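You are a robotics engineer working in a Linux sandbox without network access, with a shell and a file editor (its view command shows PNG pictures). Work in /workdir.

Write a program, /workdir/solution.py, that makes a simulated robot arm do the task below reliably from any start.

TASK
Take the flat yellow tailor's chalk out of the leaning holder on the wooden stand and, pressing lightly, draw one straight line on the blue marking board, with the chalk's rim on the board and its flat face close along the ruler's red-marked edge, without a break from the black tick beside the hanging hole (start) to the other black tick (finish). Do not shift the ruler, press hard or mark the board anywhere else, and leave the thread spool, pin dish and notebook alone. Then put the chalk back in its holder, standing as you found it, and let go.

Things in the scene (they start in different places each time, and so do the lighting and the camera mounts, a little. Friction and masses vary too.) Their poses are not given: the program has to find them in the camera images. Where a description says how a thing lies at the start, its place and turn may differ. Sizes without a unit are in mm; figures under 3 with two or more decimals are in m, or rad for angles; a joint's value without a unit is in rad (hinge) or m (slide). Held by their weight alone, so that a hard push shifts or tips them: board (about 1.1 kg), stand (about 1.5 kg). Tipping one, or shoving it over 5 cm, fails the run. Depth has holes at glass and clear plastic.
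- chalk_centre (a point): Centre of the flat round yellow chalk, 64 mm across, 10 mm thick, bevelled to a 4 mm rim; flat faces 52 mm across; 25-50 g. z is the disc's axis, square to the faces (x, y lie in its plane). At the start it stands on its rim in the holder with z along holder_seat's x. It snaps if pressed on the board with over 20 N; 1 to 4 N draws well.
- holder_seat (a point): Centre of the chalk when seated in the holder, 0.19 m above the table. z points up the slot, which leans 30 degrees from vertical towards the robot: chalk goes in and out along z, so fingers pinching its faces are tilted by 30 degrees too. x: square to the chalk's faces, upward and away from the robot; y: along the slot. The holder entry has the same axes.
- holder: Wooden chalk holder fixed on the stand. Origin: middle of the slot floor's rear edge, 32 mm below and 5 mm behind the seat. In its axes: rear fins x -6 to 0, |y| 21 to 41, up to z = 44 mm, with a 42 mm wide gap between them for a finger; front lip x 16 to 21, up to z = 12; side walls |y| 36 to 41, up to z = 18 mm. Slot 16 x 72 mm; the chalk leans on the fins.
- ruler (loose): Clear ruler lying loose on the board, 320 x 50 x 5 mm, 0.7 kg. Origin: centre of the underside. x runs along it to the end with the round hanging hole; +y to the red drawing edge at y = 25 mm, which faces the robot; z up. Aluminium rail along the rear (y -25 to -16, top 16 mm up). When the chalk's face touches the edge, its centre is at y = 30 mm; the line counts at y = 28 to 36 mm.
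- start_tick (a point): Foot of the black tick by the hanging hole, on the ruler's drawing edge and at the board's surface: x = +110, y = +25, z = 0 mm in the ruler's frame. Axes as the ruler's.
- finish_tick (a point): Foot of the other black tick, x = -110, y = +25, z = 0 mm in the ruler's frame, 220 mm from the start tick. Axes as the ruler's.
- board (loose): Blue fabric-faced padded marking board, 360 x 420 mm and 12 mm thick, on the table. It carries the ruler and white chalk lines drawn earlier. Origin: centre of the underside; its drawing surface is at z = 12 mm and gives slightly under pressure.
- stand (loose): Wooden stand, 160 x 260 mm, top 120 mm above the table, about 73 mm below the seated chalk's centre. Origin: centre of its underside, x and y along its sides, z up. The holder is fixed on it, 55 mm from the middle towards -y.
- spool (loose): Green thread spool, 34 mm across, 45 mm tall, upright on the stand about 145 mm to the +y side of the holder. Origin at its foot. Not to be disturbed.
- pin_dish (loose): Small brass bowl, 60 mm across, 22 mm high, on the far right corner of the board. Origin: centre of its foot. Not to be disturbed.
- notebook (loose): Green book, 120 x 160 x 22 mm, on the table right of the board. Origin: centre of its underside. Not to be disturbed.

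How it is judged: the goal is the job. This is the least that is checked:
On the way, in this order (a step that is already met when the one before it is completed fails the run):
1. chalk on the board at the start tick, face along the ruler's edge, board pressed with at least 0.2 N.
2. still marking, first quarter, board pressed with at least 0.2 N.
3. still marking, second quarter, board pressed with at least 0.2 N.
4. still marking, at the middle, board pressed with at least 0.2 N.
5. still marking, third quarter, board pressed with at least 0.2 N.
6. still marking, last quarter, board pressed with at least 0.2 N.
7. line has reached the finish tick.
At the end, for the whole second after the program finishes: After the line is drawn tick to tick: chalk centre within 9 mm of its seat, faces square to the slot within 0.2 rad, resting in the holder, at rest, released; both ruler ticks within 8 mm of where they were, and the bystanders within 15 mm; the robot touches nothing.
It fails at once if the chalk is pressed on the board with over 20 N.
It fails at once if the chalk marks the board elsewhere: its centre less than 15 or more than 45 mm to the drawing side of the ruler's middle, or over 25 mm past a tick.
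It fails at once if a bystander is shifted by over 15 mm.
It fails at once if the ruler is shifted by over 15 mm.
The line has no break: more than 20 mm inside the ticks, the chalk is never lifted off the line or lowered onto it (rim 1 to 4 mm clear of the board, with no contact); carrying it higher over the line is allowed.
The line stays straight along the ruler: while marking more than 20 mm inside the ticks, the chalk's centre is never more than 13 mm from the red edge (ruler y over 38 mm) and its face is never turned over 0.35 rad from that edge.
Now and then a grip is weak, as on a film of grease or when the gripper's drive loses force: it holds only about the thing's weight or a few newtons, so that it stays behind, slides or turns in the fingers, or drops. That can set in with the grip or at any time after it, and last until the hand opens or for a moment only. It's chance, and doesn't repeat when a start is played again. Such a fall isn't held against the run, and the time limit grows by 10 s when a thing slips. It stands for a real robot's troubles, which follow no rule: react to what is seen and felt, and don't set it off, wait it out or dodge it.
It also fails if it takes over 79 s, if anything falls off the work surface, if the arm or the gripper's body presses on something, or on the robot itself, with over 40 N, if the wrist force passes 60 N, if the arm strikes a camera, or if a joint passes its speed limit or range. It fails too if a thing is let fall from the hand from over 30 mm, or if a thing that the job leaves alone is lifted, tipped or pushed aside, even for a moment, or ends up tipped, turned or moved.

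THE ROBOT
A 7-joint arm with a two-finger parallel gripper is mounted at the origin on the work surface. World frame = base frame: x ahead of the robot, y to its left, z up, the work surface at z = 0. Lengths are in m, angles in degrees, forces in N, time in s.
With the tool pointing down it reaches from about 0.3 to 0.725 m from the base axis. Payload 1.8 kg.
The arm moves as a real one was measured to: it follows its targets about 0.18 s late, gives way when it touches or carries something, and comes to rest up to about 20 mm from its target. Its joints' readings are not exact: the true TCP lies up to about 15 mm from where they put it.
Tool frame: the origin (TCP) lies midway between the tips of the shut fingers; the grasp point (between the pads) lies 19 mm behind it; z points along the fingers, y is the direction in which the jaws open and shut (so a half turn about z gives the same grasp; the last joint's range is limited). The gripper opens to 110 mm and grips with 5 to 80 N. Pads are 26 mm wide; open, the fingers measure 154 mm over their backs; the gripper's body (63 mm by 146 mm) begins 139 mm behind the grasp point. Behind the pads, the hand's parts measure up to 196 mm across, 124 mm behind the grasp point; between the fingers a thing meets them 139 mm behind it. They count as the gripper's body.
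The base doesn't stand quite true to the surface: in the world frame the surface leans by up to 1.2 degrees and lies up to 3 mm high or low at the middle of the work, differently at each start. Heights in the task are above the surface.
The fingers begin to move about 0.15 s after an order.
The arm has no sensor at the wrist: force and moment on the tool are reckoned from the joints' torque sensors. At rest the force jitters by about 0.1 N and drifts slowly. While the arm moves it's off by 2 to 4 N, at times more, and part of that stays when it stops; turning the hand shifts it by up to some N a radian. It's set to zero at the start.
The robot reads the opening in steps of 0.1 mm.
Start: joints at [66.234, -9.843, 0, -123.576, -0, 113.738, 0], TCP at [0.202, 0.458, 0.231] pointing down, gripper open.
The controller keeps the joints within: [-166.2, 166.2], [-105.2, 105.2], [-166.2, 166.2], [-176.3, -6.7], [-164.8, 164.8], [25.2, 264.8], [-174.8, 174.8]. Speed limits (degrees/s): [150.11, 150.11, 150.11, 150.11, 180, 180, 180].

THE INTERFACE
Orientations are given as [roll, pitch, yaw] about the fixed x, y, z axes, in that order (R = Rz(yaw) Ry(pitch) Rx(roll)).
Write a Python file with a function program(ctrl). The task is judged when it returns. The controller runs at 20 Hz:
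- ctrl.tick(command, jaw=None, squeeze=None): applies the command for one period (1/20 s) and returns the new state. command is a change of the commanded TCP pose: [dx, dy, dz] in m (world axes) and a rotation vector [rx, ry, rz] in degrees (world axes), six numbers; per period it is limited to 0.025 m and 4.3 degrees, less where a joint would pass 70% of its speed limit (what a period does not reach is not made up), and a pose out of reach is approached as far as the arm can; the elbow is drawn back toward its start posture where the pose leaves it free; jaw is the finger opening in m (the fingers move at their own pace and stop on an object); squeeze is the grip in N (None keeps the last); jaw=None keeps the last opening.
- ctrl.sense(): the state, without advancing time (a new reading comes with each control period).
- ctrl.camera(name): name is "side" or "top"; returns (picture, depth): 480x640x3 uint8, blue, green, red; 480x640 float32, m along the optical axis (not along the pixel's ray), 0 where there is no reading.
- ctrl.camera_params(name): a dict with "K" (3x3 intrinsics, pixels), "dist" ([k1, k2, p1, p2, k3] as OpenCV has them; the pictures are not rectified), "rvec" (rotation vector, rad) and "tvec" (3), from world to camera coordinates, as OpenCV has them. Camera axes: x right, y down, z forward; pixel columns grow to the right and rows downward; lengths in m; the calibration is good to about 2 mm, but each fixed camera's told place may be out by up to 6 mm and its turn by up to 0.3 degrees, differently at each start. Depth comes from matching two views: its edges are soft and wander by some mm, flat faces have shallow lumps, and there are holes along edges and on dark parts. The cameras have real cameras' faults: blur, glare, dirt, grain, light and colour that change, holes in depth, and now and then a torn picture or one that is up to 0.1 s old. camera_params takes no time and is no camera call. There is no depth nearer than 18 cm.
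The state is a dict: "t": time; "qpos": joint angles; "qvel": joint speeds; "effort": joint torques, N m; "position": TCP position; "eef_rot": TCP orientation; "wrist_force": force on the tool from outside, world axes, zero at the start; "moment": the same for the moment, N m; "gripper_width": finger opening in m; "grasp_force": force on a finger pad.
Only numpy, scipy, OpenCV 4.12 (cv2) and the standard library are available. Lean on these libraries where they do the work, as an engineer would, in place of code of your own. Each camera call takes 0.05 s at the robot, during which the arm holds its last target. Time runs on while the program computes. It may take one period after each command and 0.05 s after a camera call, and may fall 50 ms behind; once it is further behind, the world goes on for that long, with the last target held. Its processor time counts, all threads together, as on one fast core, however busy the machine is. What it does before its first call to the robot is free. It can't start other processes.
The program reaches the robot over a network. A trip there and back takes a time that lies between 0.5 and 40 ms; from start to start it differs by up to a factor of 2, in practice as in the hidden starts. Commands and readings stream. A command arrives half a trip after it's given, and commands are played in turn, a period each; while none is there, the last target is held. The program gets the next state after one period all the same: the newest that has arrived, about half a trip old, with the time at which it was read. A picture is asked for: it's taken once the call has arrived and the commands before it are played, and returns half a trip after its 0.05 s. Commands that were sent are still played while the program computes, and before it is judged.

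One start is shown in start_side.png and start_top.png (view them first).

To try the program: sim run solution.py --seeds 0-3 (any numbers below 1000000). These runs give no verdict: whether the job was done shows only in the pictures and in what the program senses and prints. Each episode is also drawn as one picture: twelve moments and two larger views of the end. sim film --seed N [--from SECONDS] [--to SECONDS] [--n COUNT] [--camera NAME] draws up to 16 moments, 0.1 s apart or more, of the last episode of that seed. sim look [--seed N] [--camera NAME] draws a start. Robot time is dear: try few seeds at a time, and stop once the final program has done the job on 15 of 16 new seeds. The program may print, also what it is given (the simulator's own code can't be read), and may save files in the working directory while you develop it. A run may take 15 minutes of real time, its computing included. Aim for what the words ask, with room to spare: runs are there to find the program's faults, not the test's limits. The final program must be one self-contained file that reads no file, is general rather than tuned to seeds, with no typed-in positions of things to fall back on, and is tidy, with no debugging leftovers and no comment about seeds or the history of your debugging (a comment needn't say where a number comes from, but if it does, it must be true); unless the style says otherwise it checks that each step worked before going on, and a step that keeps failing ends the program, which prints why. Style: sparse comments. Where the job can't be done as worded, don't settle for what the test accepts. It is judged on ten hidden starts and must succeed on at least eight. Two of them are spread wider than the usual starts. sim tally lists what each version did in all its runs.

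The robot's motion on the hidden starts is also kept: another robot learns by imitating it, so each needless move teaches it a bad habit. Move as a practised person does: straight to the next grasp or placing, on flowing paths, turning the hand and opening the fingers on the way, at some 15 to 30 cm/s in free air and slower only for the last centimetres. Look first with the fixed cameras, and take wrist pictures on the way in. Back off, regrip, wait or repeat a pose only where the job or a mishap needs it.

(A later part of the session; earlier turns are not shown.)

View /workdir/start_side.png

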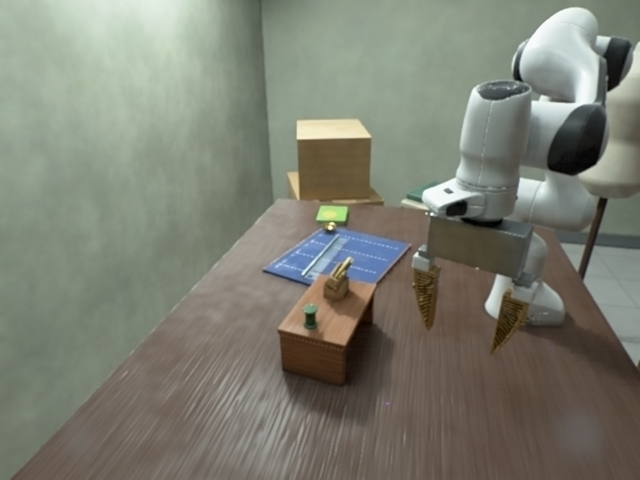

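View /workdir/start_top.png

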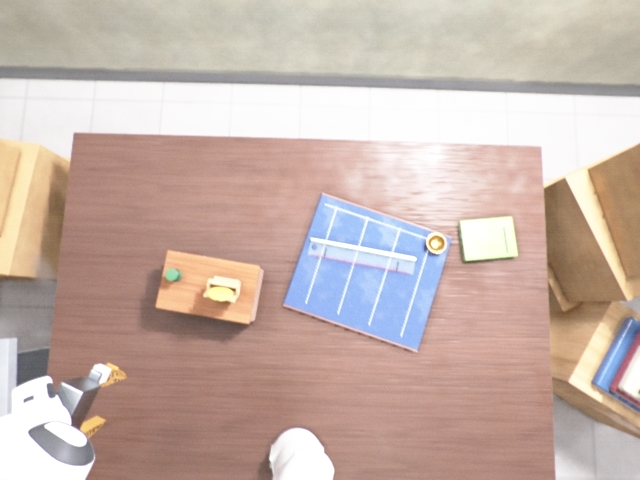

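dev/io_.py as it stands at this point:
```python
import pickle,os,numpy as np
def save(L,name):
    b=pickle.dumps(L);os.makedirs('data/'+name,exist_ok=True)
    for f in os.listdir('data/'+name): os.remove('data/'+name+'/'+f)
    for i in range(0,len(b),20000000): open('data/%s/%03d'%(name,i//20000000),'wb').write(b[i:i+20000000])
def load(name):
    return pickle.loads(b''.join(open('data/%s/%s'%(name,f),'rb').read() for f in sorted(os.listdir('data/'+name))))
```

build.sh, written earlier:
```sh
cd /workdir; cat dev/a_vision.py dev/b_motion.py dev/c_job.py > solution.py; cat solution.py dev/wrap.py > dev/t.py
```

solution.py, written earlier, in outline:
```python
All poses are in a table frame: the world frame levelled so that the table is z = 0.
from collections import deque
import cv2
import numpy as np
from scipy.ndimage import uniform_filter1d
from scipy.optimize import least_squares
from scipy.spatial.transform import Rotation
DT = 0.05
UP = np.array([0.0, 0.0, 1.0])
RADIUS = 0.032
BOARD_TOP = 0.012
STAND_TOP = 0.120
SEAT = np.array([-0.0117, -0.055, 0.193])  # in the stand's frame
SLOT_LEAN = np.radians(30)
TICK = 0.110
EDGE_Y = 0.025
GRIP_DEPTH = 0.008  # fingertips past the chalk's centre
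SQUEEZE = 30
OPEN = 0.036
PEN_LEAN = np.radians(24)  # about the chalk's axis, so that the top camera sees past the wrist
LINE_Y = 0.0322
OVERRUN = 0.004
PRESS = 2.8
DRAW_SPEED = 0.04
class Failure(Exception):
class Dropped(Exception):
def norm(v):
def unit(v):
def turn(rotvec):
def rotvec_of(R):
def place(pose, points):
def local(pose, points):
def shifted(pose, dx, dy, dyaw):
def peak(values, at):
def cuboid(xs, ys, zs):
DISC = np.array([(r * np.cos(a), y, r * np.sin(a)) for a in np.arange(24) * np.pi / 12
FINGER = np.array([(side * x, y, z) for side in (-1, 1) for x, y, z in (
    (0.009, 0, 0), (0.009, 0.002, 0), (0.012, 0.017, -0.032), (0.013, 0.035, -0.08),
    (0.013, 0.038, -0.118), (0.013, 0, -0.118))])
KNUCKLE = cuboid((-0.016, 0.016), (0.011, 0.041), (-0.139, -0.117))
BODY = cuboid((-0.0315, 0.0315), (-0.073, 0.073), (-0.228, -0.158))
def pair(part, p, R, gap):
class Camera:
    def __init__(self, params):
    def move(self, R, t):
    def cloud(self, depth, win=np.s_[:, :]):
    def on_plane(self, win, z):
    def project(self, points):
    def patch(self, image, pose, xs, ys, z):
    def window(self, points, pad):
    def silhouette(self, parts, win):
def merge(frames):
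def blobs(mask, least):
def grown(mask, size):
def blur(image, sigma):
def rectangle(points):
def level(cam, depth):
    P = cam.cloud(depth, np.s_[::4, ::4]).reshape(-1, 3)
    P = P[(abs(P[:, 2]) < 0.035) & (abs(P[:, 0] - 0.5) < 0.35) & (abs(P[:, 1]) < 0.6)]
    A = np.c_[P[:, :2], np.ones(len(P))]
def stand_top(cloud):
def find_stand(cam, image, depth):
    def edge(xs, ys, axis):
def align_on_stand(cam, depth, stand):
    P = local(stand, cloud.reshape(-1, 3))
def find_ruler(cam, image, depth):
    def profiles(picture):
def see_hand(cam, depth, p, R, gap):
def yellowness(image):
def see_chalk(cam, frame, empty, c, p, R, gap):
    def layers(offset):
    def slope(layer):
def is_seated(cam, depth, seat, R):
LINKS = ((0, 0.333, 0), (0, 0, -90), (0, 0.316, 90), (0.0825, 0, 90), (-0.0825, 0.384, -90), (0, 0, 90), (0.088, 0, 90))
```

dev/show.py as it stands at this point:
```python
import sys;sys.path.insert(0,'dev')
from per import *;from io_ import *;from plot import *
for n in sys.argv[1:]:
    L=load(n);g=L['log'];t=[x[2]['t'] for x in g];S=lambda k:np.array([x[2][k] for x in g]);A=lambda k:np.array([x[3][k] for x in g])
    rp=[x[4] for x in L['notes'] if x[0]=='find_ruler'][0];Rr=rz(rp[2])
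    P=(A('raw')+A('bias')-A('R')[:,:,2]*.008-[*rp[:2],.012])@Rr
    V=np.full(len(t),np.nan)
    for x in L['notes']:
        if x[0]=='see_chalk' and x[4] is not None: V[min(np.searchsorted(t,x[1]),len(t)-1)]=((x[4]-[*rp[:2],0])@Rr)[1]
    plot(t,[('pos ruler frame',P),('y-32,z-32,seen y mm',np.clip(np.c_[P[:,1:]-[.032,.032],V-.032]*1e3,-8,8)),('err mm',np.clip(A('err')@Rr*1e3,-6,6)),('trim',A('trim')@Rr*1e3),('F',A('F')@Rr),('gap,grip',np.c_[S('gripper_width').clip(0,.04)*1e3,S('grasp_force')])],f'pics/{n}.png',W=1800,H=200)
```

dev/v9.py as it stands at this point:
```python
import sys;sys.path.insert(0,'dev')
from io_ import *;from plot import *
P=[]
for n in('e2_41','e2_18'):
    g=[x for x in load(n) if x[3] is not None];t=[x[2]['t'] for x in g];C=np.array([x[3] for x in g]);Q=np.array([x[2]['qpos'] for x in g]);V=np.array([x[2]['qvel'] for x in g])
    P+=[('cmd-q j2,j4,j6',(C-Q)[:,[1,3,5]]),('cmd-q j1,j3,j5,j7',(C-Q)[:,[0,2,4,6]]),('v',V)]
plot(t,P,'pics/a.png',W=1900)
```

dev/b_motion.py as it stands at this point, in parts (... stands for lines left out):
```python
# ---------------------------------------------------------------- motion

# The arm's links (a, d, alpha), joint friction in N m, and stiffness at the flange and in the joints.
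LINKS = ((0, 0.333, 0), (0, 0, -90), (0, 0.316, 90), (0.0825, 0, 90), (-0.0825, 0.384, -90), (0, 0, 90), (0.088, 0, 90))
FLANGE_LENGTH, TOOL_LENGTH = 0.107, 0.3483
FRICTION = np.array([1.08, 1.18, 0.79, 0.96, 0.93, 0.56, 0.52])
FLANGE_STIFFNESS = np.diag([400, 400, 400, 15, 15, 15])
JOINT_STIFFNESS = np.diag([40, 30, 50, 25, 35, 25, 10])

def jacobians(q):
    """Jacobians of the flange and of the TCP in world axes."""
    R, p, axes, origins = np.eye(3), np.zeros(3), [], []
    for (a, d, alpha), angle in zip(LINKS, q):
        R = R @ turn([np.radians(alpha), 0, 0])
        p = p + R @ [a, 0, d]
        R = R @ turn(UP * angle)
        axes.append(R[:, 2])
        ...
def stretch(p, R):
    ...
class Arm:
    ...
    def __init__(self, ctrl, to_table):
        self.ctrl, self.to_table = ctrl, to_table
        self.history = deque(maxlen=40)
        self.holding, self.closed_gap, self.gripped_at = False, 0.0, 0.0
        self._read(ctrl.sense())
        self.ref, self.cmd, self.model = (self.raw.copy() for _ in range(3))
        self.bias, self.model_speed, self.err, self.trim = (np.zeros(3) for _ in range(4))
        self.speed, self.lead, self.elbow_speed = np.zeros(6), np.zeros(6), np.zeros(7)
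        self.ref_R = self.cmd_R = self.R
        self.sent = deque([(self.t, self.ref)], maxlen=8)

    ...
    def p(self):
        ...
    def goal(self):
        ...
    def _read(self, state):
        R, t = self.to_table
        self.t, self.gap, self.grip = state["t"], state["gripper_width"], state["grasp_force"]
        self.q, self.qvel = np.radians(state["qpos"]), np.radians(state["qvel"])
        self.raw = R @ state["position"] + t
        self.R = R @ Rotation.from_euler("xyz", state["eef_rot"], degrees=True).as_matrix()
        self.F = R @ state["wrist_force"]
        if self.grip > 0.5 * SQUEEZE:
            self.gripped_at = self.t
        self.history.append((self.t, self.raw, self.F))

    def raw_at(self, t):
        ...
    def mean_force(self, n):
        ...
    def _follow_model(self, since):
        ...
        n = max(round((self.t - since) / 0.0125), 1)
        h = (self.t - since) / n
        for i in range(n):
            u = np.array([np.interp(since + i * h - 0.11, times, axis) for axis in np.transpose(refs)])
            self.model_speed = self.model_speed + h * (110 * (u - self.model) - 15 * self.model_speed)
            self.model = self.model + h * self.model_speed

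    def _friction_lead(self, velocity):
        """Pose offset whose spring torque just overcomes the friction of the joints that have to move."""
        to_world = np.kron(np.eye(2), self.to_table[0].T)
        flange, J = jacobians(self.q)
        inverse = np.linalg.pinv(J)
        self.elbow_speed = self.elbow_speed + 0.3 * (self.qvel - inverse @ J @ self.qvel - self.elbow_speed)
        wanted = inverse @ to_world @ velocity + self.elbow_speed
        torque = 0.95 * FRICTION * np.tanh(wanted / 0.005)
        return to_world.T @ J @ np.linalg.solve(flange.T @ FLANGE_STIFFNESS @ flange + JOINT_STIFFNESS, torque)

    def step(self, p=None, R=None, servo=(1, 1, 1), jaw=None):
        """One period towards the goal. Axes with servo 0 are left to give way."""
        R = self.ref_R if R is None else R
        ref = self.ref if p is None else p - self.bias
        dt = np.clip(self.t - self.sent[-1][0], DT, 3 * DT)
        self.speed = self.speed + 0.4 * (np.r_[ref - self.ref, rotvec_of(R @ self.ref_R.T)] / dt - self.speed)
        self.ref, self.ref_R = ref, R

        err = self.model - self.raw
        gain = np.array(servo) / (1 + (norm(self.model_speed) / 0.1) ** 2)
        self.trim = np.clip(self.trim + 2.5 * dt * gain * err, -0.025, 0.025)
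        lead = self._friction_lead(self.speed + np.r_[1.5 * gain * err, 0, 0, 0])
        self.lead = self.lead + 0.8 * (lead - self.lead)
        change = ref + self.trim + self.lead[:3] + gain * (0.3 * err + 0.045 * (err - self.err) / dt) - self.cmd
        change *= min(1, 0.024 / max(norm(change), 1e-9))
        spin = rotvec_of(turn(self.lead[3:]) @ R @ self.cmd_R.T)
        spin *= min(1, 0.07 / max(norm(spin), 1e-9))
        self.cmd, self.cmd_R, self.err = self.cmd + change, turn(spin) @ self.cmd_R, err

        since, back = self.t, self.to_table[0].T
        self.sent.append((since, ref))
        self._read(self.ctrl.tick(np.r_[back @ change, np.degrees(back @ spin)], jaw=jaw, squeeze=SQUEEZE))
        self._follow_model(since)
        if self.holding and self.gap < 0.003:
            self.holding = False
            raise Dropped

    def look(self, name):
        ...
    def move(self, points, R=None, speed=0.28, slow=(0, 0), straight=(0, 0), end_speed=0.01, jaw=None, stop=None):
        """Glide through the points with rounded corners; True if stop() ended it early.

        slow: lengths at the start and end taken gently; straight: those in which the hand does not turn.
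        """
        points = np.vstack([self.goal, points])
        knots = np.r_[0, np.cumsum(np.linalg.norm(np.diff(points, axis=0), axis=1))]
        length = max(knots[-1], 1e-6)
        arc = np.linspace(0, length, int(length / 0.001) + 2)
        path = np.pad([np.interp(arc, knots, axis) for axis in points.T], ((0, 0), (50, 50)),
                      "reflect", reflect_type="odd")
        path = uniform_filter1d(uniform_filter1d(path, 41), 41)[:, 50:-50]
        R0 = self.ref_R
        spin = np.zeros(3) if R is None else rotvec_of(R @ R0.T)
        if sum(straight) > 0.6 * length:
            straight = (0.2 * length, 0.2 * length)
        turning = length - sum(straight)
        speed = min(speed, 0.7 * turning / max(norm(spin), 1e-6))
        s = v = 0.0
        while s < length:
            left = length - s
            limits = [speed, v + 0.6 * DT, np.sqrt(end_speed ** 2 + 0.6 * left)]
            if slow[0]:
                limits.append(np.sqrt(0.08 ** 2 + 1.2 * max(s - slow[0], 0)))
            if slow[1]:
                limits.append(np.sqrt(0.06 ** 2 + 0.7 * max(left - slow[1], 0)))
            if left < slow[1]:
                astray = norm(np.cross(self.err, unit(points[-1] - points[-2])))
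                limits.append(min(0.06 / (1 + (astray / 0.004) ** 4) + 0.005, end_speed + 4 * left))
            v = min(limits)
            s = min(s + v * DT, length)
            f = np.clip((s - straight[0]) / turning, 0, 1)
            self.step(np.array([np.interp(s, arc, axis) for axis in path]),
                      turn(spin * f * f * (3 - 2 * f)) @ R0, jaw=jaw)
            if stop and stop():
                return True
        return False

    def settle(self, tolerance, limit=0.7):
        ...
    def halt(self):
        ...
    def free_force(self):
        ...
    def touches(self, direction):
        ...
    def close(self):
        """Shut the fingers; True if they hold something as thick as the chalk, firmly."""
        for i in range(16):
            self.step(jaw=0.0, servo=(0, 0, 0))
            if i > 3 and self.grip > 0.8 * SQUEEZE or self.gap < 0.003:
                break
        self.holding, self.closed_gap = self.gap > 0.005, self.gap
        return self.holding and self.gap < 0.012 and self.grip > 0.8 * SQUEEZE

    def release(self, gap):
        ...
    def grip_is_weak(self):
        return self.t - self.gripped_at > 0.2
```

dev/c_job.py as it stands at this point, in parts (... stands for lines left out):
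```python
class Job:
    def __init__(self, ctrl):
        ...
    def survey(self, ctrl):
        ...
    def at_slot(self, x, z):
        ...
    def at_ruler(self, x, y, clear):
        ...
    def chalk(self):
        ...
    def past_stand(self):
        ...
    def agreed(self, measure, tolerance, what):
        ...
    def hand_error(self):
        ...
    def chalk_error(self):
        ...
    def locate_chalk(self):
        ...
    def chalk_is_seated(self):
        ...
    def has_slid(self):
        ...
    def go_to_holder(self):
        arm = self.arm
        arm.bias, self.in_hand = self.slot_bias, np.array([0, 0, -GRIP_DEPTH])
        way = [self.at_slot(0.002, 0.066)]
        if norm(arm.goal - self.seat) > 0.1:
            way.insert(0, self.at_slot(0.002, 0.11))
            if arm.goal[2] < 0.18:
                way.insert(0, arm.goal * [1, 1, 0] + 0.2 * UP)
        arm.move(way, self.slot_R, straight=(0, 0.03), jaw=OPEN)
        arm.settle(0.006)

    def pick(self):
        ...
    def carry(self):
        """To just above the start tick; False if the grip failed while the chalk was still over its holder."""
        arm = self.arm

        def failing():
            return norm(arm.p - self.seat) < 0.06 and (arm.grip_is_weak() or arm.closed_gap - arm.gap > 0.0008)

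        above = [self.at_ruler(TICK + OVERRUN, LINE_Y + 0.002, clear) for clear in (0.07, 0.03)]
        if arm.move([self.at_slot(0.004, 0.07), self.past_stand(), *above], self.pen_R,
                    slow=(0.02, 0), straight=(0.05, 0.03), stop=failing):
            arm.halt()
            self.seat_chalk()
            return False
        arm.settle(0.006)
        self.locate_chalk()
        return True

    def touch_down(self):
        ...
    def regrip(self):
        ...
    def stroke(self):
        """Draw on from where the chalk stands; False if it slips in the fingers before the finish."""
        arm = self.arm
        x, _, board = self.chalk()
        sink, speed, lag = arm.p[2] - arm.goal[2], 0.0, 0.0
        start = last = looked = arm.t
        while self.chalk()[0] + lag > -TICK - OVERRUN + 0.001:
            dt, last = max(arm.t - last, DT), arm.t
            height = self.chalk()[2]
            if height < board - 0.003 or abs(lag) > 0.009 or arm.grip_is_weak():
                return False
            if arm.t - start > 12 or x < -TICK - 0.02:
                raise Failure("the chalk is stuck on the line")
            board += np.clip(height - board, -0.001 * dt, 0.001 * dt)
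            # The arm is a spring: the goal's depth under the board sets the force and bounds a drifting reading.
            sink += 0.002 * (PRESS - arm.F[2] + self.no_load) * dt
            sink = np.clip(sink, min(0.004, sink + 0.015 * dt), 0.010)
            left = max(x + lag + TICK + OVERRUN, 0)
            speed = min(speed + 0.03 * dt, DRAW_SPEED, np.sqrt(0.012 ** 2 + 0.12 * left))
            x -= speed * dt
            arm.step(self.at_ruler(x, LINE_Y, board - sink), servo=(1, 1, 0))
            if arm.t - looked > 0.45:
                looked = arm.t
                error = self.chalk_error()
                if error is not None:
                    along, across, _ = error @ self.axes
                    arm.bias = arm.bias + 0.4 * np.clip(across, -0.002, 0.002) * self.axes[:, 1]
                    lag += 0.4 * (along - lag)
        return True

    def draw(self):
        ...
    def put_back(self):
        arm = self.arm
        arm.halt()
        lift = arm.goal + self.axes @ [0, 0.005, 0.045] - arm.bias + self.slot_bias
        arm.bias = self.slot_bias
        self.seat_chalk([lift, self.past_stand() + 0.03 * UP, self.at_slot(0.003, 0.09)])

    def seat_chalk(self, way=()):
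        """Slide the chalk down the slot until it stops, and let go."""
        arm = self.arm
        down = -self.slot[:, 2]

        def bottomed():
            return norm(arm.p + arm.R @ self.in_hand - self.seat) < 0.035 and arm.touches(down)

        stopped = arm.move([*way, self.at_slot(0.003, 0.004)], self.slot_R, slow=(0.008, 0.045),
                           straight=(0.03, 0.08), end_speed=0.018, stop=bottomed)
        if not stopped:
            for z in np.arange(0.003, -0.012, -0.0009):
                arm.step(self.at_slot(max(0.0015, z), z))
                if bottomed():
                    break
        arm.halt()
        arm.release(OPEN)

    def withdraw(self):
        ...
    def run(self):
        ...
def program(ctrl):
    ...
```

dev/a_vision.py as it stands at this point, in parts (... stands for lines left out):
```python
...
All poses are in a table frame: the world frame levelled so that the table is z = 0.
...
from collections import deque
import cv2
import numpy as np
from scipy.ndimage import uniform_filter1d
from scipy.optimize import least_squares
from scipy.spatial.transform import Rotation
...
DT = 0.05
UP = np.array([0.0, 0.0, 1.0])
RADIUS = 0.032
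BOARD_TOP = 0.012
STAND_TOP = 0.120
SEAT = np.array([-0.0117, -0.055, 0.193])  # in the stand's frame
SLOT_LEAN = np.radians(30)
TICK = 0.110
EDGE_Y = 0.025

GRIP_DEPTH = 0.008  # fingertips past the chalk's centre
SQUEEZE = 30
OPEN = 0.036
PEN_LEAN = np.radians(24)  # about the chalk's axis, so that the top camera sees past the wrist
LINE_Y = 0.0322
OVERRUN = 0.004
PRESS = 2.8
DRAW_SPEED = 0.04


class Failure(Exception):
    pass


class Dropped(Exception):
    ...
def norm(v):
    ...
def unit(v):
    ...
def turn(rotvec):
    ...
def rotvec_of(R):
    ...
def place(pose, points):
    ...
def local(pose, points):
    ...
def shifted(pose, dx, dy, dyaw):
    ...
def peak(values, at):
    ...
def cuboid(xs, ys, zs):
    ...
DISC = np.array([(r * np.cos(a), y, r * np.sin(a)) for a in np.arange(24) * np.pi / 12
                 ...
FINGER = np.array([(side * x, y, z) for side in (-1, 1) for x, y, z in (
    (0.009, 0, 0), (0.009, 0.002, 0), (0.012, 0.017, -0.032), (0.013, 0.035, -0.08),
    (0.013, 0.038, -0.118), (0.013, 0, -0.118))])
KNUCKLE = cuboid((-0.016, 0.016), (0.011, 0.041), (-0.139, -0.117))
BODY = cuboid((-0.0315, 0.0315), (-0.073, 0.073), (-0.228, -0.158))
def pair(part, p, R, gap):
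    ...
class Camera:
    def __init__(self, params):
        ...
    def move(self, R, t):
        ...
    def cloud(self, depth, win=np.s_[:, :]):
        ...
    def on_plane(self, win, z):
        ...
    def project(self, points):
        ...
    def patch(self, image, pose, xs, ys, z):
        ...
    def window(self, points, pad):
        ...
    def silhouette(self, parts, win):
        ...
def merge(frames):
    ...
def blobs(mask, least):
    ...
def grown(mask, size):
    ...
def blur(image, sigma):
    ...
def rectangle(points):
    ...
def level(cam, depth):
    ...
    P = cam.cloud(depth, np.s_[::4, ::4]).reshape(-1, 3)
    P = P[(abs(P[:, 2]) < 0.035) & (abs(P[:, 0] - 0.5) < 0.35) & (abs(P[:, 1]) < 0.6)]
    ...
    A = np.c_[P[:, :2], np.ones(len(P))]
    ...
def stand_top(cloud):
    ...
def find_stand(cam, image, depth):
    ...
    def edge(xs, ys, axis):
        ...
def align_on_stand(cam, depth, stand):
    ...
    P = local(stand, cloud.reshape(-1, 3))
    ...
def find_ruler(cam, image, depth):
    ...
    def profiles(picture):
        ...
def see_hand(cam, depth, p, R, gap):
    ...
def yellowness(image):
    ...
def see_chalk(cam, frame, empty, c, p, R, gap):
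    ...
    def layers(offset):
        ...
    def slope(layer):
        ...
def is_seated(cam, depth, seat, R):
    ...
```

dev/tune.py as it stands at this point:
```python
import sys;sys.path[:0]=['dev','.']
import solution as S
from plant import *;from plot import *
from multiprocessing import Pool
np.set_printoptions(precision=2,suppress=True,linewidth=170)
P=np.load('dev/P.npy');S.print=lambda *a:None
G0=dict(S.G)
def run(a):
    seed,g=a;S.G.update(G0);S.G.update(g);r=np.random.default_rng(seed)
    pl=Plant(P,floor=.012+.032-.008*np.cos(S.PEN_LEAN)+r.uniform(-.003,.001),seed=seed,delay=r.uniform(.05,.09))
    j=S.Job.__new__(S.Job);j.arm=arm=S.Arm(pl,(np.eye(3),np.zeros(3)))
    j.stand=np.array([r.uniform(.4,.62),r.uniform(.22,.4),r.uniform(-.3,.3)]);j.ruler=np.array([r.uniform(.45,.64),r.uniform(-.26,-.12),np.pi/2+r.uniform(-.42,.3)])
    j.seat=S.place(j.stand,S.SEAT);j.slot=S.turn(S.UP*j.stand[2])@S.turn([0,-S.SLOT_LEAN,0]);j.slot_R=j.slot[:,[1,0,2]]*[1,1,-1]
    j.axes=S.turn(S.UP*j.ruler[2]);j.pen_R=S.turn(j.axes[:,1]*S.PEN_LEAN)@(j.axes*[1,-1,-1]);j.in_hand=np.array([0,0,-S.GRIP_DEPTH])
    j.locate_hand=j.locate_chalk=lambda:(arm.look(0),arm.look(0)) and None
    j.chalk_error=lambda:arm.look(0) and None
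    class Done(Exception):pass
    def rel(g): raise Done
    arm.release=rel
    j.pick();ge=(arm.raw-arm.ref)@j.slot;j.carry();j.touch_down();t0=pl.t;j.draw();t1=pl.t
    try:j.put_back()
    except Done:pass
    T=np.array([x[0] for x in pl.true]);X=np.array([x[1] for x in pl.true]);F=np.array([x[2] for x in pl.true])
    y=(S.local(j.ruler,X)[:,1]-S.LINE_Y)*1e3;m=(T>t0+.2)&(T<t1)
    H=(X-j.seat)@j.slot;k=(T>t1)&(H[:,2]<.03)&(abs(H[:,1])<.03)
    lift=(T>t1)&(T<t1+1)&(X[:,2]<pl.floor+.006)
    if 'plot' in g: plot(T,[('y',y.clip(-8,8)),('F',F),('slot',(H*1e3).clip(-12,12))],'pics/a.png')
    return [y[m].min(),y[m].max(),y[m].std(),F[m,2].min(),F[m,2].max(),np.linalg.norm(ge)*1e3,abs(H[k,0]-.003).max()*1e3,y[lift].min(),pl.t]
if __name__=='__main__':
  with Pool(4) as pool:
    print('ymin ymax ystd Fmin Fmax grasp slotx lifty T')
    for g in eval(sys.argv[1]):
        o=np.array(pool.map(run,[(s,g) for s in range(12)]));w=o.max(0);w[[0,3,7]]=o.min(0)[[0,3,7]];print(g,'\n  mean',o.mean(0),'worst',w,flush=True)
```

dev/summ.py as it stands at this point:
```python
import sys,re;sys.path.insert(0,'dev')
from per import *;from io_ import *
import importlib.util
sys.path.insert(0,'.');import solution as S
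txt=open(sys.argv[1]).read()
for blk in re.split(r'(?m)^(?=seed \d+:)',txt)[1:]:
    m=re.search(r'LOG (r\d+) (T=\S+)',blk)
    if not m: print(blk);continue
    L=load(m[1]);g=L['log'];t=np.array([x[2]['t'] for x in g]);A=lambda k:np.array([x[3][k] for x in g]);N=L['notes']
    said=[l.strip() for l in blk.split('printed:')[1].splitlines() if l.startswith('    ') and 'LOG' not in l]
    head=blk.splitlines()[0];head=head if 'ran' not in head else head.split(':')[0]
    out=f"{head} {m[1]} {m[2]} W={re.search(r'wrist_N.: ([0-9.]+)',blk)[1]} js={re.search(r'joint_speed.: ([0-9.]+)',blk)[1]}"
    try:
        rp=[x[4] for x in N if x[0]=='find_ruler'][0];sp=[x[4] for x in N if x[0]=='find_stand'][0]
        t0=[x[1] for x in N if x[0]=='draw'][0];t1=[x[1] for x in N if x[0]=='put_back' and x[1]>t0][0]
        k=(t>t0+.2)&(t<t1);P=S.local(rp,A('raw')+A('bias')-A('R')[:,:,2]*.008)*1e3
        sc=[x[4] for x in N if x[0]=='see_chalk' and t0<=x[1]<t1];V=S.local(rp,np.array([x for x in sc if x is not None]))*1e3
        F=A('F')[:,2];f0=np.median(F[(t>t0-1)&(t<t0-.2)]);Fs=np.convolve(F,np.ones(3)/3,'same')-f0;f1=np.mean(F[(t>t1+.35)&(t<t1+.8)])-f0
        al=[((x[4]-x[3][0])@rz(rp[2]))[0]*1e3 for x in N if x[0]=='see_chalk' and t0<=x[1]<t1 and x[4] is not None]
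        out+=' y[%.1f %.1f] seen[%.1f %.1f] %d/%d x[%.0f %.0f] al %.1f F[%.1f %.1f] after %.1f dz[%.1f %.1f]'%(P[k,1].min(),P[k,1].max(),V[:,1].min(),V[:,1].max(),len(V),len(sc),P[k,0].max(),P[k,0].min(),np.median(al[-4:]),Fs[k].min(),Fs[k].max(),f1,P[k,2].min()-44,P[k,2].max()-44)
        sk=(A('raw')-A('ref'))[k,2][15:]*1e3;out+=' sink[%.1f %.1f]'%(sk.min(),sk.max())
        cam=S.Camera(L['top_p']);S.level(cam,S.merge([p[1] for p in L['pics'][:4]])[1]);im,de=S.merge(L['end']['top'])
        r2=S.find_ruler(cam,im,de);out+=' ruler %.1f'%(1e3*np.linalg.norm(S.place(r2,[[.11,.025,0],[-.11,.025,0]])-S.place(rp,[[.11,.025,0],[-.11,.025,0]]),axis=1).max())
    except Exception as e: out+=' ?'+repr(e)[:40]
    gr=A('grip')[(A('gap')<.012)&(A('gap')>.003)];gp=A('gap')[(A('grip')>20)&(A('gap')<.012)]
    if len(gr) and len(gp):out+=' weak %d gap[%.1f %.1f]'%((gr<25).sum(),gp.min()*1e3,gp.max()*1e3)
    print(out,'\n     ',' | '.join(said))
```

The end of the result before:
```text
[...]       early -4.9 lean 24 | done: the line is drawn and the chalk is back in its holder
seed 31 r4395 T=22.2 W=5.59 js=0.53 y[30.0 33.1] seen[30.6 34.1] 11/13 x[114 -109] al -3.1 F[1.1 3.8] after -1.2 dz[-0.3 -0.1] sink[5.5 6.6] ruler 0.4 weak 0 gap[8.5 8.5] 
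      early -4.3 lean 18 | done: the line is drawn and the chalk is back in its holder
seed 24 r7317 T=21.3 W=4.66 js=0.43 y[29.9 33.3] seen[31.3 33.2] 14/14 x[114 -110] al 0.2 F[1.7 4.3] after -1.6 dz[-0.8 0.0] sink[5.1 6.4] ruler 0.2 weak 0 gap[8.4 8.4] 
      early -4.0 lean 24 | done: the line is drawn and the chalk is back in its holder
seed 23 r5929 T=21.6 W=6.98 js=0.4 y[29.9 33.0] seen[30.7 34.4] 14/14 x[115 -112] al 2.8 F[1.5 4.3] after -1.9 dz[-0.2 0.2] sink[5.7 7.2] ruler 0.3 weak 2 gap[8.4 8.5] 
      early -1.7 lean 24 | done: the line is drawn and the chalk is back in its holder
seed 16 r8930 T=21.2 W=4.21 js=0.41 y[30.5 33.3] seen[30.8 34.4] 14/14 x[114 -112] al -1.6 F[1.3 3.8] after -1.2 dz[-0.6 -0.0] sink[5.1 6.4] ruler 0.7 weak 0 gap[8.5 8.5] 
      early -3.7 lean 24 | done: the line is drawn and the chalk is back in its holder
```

```bash
cd /workdir; python3 dev/show.py r9410 r5929 r2736; cat > dev/fits.py <<'E'
import sys;sys.path[:0]=['dev','.']
from io_ import *;import cv2,solution as S
rows=[]
for n in sys.argv[1:]:
    L=load(n);cam=S.Camera(L['top_p']);S.level(cam,S.merge([p[1] for p in L['pics'][:4]])[1]);N=L['notes'];rp=[x[4] for x in N if x[0]=='find_ruler'][0];X=[x for x in N if x[0]=='see_chalk'];r=[]
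    for i in np.linspace(0,len(X)-1,8).astype(int):
        x=X[i];img=L['pics'][x[2]-1][1][0];c=x[3][0] if x[4] is None else x[4];u,v=cam.project(c).astype(int);k=8;h=15
        a=cv2.resize(img[v-h:v+h,u-h:u+h].astype(np.float32),None,fx=k,fy=k,interpolation=cv2.INTER_CUBIC);a=((a-a.min())/np.ptp(a)*255).astype(np.uint8)
        f=lambda p:(((cam.project(p)-[u-h,v-h]+.5)*k-.5)*16).astype(np.int32)
        if x[4] is not None: cv2.polylines(a,[cv2.convexHull(f(S.DISC@x[3][2].T+c))],True,(0,0,255),1,cv2.LINE_AA,4);cv2.putText(a,'%.1f'%(S.local(rp,c)[1]*1e3),(2,14),0,.5,(0,0,255))
        cv2.polylines(a,[f(S.place(rp,[[-.16,.025,.017],[0,.025,.017],[.16,.025,.017]]))],False,(0,160,0),1,cv2.LINE_AA,4);r.append(a)
    rows.append(np.hstack(r))
cv2.imwrite('pics/a.png',np.vstack(rows))
E
python3 dev/fits.py r9922 r2736 r0723 r4395 r5929
```

View /workdir/pics/a.png

View /workdir/pics/r5929.png

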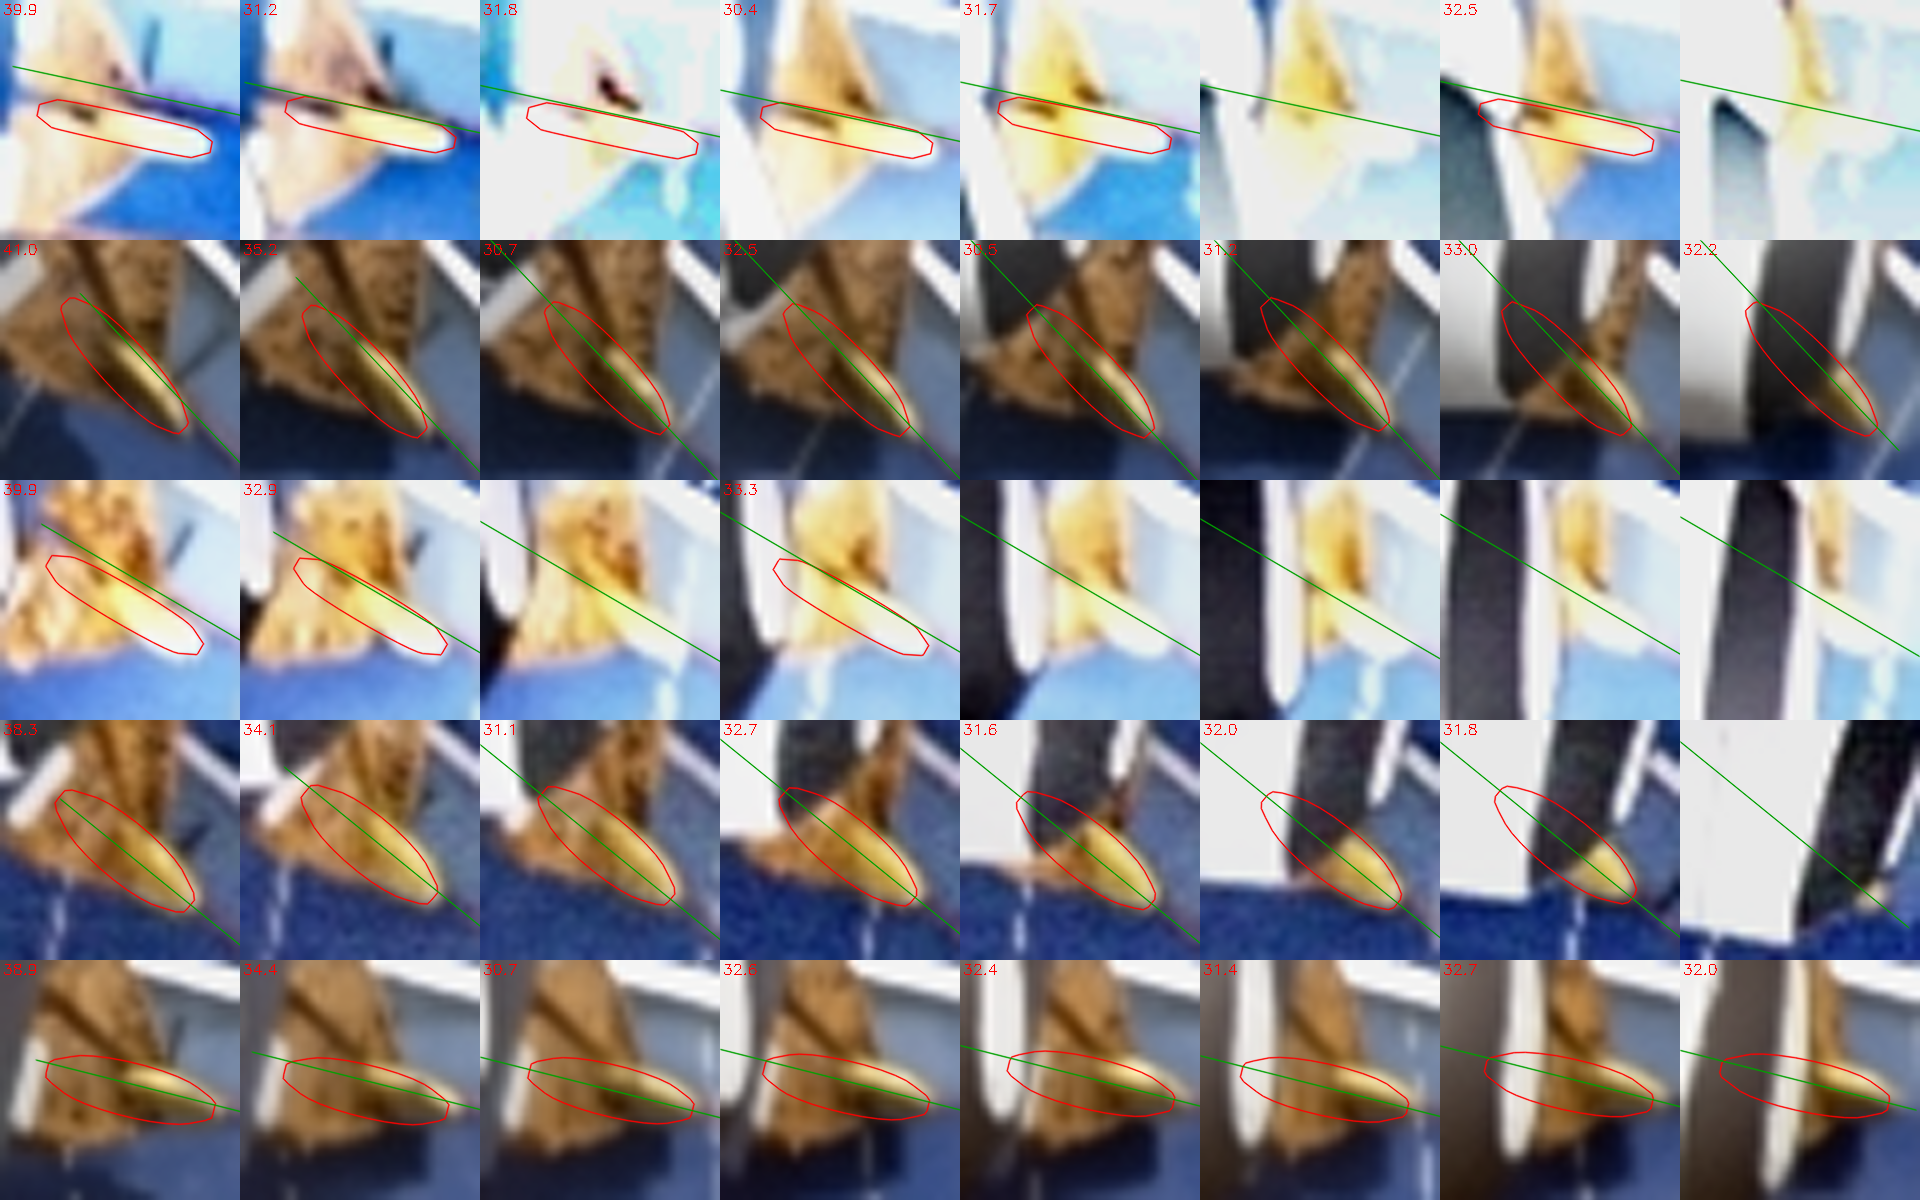

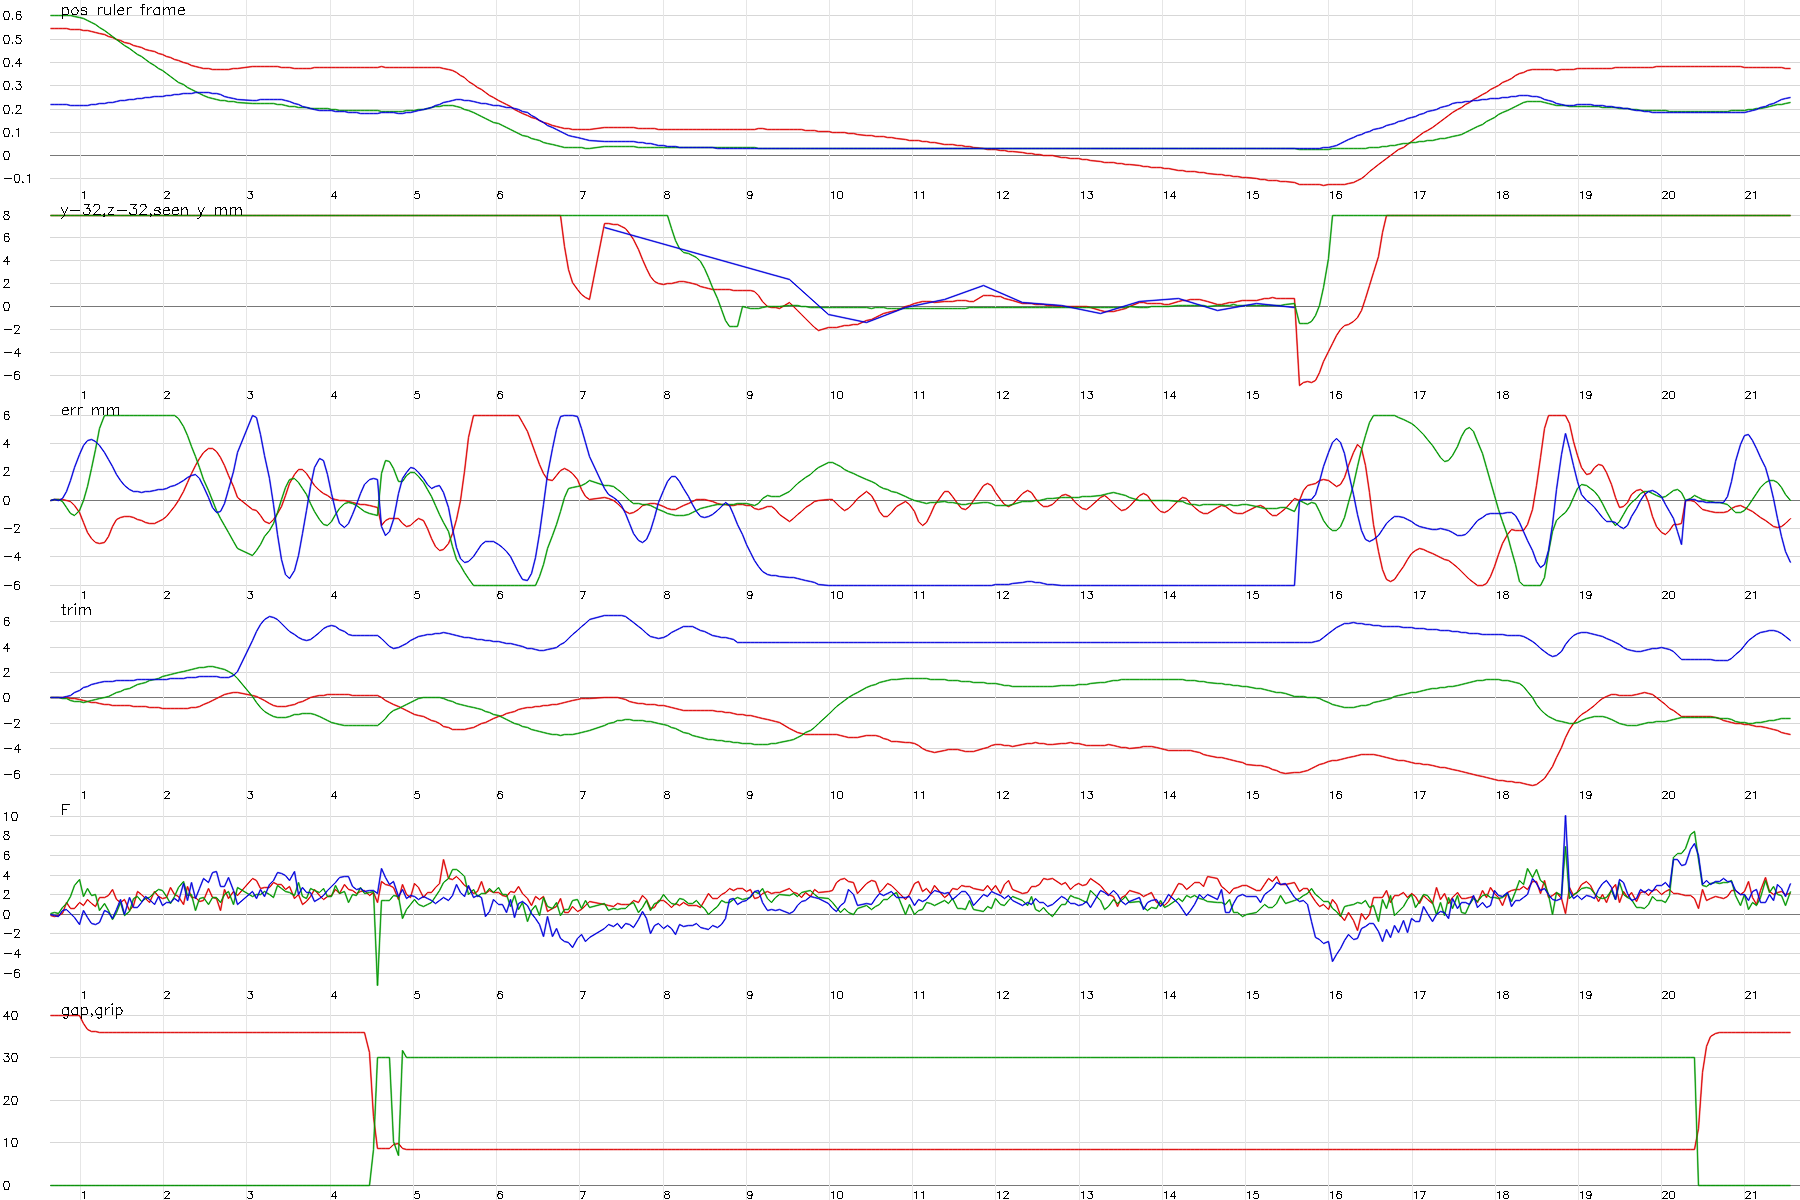

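```bash
cd /workdir; export OMP_NUM_THREADS=1 OPENBLAS_NUM_THREADS=1; python3 - <<'E'
s=open('dev/b_motion.py').read()
s=s.replace('''def _friction_lead(self, velocity):
        """Pose offset whose spring torque just overcomes the friction of the joints that have to move."""''','''def _lead(self, velocity, push):
        """Pose offset whose spring torque overcomes the moving joints' friction and exerts the push."""''')
s=s.replace("np.tanh(wanted / 0.005)","np.tanh(wanted / 0.005) + J.T @ to_world[:, :3] @ push")
s=s.replace("servo=(1, 1, 1), jaw=None):","servo=(1, 1, 1), push=(0, 0, 0), jaw=None):").replace("self._friction_lead(self.speed + np.r_[1.5 * gain * err, 0, 0, 0])","self._lead(self.speed + np.r_[1.5 * gain * err, 0, 0, 0], push)")
a=s.index("        s = v = 0.0");b=s.index("            f = np.clip((s - straight")
s=s[:a]+'''
        ds, left = arc[1], length - arc
        bend = np.linalg.norm(np.gradient(np.gradient(path, ds, axis=1), ds, axis=1), axis=0)
        top = np.minimum(speed, np.sqrt(0.6 / np.maximum(bend, 1e-6)))
        top[arc < slow[0]] = np.minimum(top, 0.08)[arc < slow[0]]
        top[left < slow[1]] = np.minimum(top, np.minimum(0.06, end_speed + 4 * left))[left < slow[1]]
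        top[-1] = end_speed
        top = np.sqrt(np.minimum.accumulate((top ** 2 + 2 * BRAKING * arc)[::-1])[::-1] - 2 * BRAKING * arc)
        s = v = 0.0
        while s < length:
            v = min(v + ACCELERATION * DT, np.interp(s, arc, top))
            if length - s < slow[1]:
                astray = norm(np.cross(self.err, unit(path[:, -1] - path[:, -2])))
                v = min(v, 0.06 / (1 + (astray / 0.004) ** 4) + 0.01)
            s = min(s + v * DT, length)
'''+s[b:]
s=s.replace("int(length / 0.001) + 2)","int(length / 0.001) + 3)")
s=s.replace('''        for i in range(16):
            self.step(jaw=0.0, servo=(0, 0, 0))
            if i > 3 and self.grip > 0.8 * SQUEEZE or self.gap < 0.003:
                break
''','''        for jaw in np.arange(self.gap - 0.004, 0.007, -0.004):
            self.step(jaw=jaw, servo=(0, 0, 0))
        for _ in range(12):
            self.step(jaw=0.0, servo=(0, 0, 0))
            if min(grip for grip in self.grips) > 0.8 * SQUEEZE or self.gap < 0.003:
                break
''').replace("min(grip for grip in self.grips)","max(self.grips) > min(self.grips) - 1 and min(self.grips)").replace("max(self.grips) > min(self.grips) - 1 and min(self.grips)","min(list(self.grips)[-2:])")
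s=s.replace('''        if self.grip > 0.5 * SQUEEZE:
            self.gripped_at = self.t
''','''        self.grips.append(state["grasp_force"])
''').replace('self.t, self.gap, self.grip = state["t"], state["gripper_width"], state["grasp_force"]','self.t, self.gap = state["t"], state["gripper_width"]')
s=s.replace("self.holding, self.closed_gap, self.gripped_at = False, 0.0, 0.0","self.grips = deque(maxlen=5)\n        self.holding, self.closed_gap = False, 0.0")
s=s.replace("return self.t - self.gripped_at > 0.2","return max(self.grips) < 0.5 * SQUEEZE").replace("and self.grip > 0.8","and self.grips[-1] > 0.8")
s=s.replace("return max(self.grips) < 0.5 * SQUEEZE","return max(self.grips) < 0.5 * SQUEEZE")
s=s.replace("JOINT_STIFFNESS = np.diag([40, 30, 50, 25, 35, 25, 10])\n","JOINT_STIFFNESS = np.diag([40, 30, 50, 25, 35, 25, 10])\nACCELERATION, BRAKING = 0.6, 0.3\n\n")
open('dev/b_motion.py','w').write(s)
s=open('dev/c_job.py').read()
a=s.index("            # The arm is a spring");b=s.index("            left = max(x + lag")
s=s[:a]+'''            # The reading trims the push, within bounds in case the reading drifts.
            press = np.clip(press + 0.9 * (PRESS - arm.F[2] + self.no_load) * dt, PRESS - 1.2, PRESS + 1.5)
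'''+s[b:]
s=s.replace('''        sink, speed, lag = arm.p[2] - arm.goal[2], 0.0, 0.0
''','''        press, speed, lag = PRESS, 0.0, 0.0
        arm.halt()
''').replace("arm.step(self.at_ruler(x, LINE_Y, board - sink), servo=(1, 1, 0))","push = -press * self.axes @ [DRAG * min(speed / 0.005, 1), 0, 1]\n            arm.step(self.at_ruler(x, LINE_Y, board), servo=(1, 1, 0), push=push)")
s=s.replace("*way, self.at_slot(0.003, 0.004)]","*way, self.at_slot(0.004, 0.004)]").replace("end_speed=0.018","end_speed=0.014").replace("-0.0009):","-0.0007):").replace("max(0.0015, z)","max(0.0025, z + 0.001)")
s=s.replace("self.at_slot(0.003, 0.09)])","self.at_slot(0.014, 0.085)])").replace("self.at_slot(0.004, 0.07), self.past","self.at_slot(0.011, 0.07), self.past").replace("at_slot(0.002,","at_slot(0.003,")
open('dev/c_job.py','w').write(s)
s=open('dev/a_vision.py').read()
s=s.replace("PRESS = 2.8\n","PRESS = 2.6\nDRAG = 0.5  # friction of chalk on the board\n").replace("OPEN = 0.036","OPEN = 0.032")
open('dev/a_vision.py','w').write(s)
s=open('dev/tune.py').read()
s=s.replace("G0=dict(S.G)\n","").replace("S.G.update(G0);S.G.update(g);","vars(S).update(g);").replace("j.locate_hand=j.locate_chalk=lambda:(arm.look(0),arm.look(0)) and None","j.locate_chalk=lambda:(arm.look(0),arm.look(0)) and None;j.hand_error=lambda:arm.look(0) and np.zeros(3);j.slot_bias=np.zeros(3)").replace("j.pick();","j.go_to_holder();j.pick();")
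s=s.replace("k=(T>t1)&(H[:,2]<.03)&(abs(H[:,1])<.03)","k=(T>3)&(H[:,2]<.035)&(H[:,2]>0)&(abs(H[:,1])<.03)&(abs(H[:,0])<.03)").replace("abs(H[k,0]-.003).max()*1e3","H[k,0].min()*1e3").replace("w[[0,3,7]]=o.min(0)[[0,3,7]]","w[[0,3,6,7]]=o.min(0)[[0,3,6,7]]")
open('dev/tune.py','w').write(s)
s=open('dev/summ.py').read()
s=s.replace("sk=(A('raw')-A('ref'))[k,2][15:]*1e3;out+=' sink[%.1f %.1f]'%(sk.min(),sk.max())","pass").replace("gr=A('grip')[","GR=np.array([x[2]['grasp_force'] for x in g]);gr=GR[").replace("(A('grip')>20)","(GR>20)")
open('dev/summ.py','w').write(s)
E
sh dev/build.sh; python3 dev/tune.py "[{'DRAG':.5},{'DRAG':0},{'DRAG':.8}]"
cat > dev/v12.py <<'E'
import sys,os;sys.path[:0]=['dev','.']
from io_ import *;import solution as S
np.set_printoptions(precision=1,suppress=True,linewidth=170)
for n in sys.argv[1:] or sorted(os.listdir('data')):
    if n[0]!='r':continue
    L=load(n);g=L['log'];sp=[x[4] for x in L['notes'] if x[0]=='find_stand'][0];H=S.turn(S.UP*sp[2])@S.turn([0,-S.SLOT_LEAN,0])
    F=np.array([x[3]['F'] for x in g])@H;gr=np.array([x[2]['grasp_force'] for x in g]);P=(np.array([x[3]['raw']+x[3]['bias'] for x in g])-S.place(sp,S.SEAT))@H*1e3
    i=np.argmax(gr>5);j=len(gr)-np.argmax(gr[::-1]>5)-1;f0=F[i-8:i-2].mean(0);f1=np.median(F[j-30:j-12],0);d=F[j-45:j-10]-f1
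    print(n,'grasp at',P[i],'Fx',F[i-1:i+7,0]-f0[0],'release at',P[j],'F',F[j-2:j].mean(0)-f1,'knock',np.linalg.norm(d,axis=1).max().round(1))
E
python3 dev/v12.py
```

```text
ymin ymax ystd Fmin Fmax grasp slotx lifty T
{'DRAG': 0.5} 
  mean [-0.8   0.8   0.38  1.61  4.12  1.07 -0.29 -0.28 20.13] worst [-1.15  1.34  0.57  0.52  4.82  1.7  -1.9  -1.03 20.51]
{'DRAG': 0} 
  mean [-1.09  0.79  0.41  1.46  4.19  1.07 -0.29 -0.11 20.15] worst [-1.56  1.32  0.59  0.6   4.89  1.7  -1.9  -0.83 20.51]
{'DRAG': 0.8} 
  mean [-0.69  0.91  0.37  1.54  4.06  1.07 -0.29 -0.49 20.1 ] worst [-0.89  1.49  0.56  0.54  4.81  1.7  -1.9  -1.74 20.56]
r0723 grasp at [ 1.8 -0.  -8.1] Fx [-0.   0.2  1.  -0.7 -0.2 -0.5 -0.2  0.3] release at [ 2.9  0.3 -8.4] F [-0.4  0.6  4.5] knock 2.4
r2736 grasp at [ 1.4  0.1 -8.7] Fx [-0.2 -0.2  2.  -0.4  0.2  0.5  0.9  1.7] release at [ 3.2  1.3 -8.7] F [-0.2 -1.7  4.5] knock 2.2
r3160 grasp at [ 2.1 -0.2 -7.8] Fx [-0.1 -0.1  1.4  0.9  1.5  1.8  2.9  2.7] release at [ 2.6  0.5 -6.1] F [0.9 0.2 0.1] knock 3.1
r3822 grasp at [-0.   0.6 -8.9] Fx [-0.8 -0.4  1.  -0.3 -1.6 -0.8 -0.7  3.6] release at [ 1.6  0.7 -7.1] F [-0.3 -0.8  1.8] knock 2.9
r4395 grasp at [ 1.5 -0.1 -9.1] Fx [0.2 0.  2.1 0.8 0.7 0.7 0.7 2. ] release at [ 3.  -0.3 -9. ] F [-0.6  1.1  5. ] knock 3.5
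r5018 grasp at [ 1.6  0.6 -9.2] Fx [ 0.9  0.5  0.2  0.2  0.1 -0.1  0.   0.2] release at [ 2.   0.5 -7.8] F [1.1 0.2 1.2] knock 3.2
r5193 grasp at [ 1.8 -0.2 -8.4] Fx [0.5 0.5 1.1 0.1 0.6 0.3 2.  2.6] release at [ 3.2  1.1 -6.3] F [ 0.6 -0.1  0.8] knock 3.3
r5216 grasp at [ 0.1  0.4 -9. ] Fx [ 0.3  0.3  1.2 -0.1 -1.   0.  -1.   3.4] release at [ 2.  -0.7 -7.9] F [ 1.5 -0.6  0.1] knock 2.2
r5929 grasp at [ 0.4  0.6 -9. ] Fx [-0.6 -0.6  7.2  1.4  0.9  0.5  0.2 -0.7] release at [ 4.1  1.6 -6.6] F [-2.9  0.6  6. ] knock 9.7
r6556 grasp at [ 0.9  0.2 -8.8] Fx [ 0.1  0.3  0.8 -0.9 -0.4  0.2  0.2  1.2] release at [ 2.4  0.6 -7.4] F [ 0.4  0.6 -0.1] knock 2.2
r6709 grasp at [ 2.7  0.1 -7.5] Fx [ 0.  -0.5 -0.1 -0.2 -0.6 -0.6 -0.2  2.1] release at [ 3.5  1.1 -3. ] F [-2.3 -1.1  8. ] knock 5.9
r6729 grasp at [ 1.   0.5 -9. ] Fx [ 0.2 -0.1  2.6  0.6  0.4  0.5  0.3  2.3] release at [ 3.   0.6 -6.8] F [ 1.2  0.2 -0.3] knock 2.7
r6913 grasp at [-0.6  0.7 -8.7] Fx [0.7 0.8 0.7 1.4 0.8 1.9 1.1 0.8] release at [ 1.1  0.4 -7.3] F [-0.3 -0.3  1.8] knock 2.3
r7317 grasp at [ 1.   0.3 -8.5] Fx [-0.4 -0.2  0.5 -0.3 -0.1  0.7  0.1  2.9] release at [ 3.   1.4 -7.9] F [-1.8 -0.8  4.3] knock 3.5
r8428 grasp at [-0.3  0.3 -9.1] Fx [ 0.3 -0.1  2.3  0.9  0.4  0.1 -0.7  3.4] release at [ 1.5  1.2 -7.4] F [ 1.4 -1.1  0.1] knock 2.9
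r8930 grasp at [ 1.3  0.3 -8. ] Fx [ 0.1 -0.   0.9 -0.8 -0.4 -0.3 -0.5  1.2] release at [ 2.7  1.1 -7.9] F [ 0.7 -0.5  3.6] knock 2.4
r9410 grasp at [ 2.4 -0.6 -8.5] Fx [-0.3  0.2 -0.2  0.2  0.1  0.1 -0.   2.4] release at [ 3.5  0.8 -8.4] F [-2.3 -0.4  5.8] knock 2.1
r9922 grasp at [ 1.6  0.1 -8.3] Fx [ 0.5  0.7  0.5 -1.  -1.  -0.4 -1.2  0.8] release at [ 3.5  0.2 -7.8] F [-1.4  0.4  6.1] knock 2.7
```

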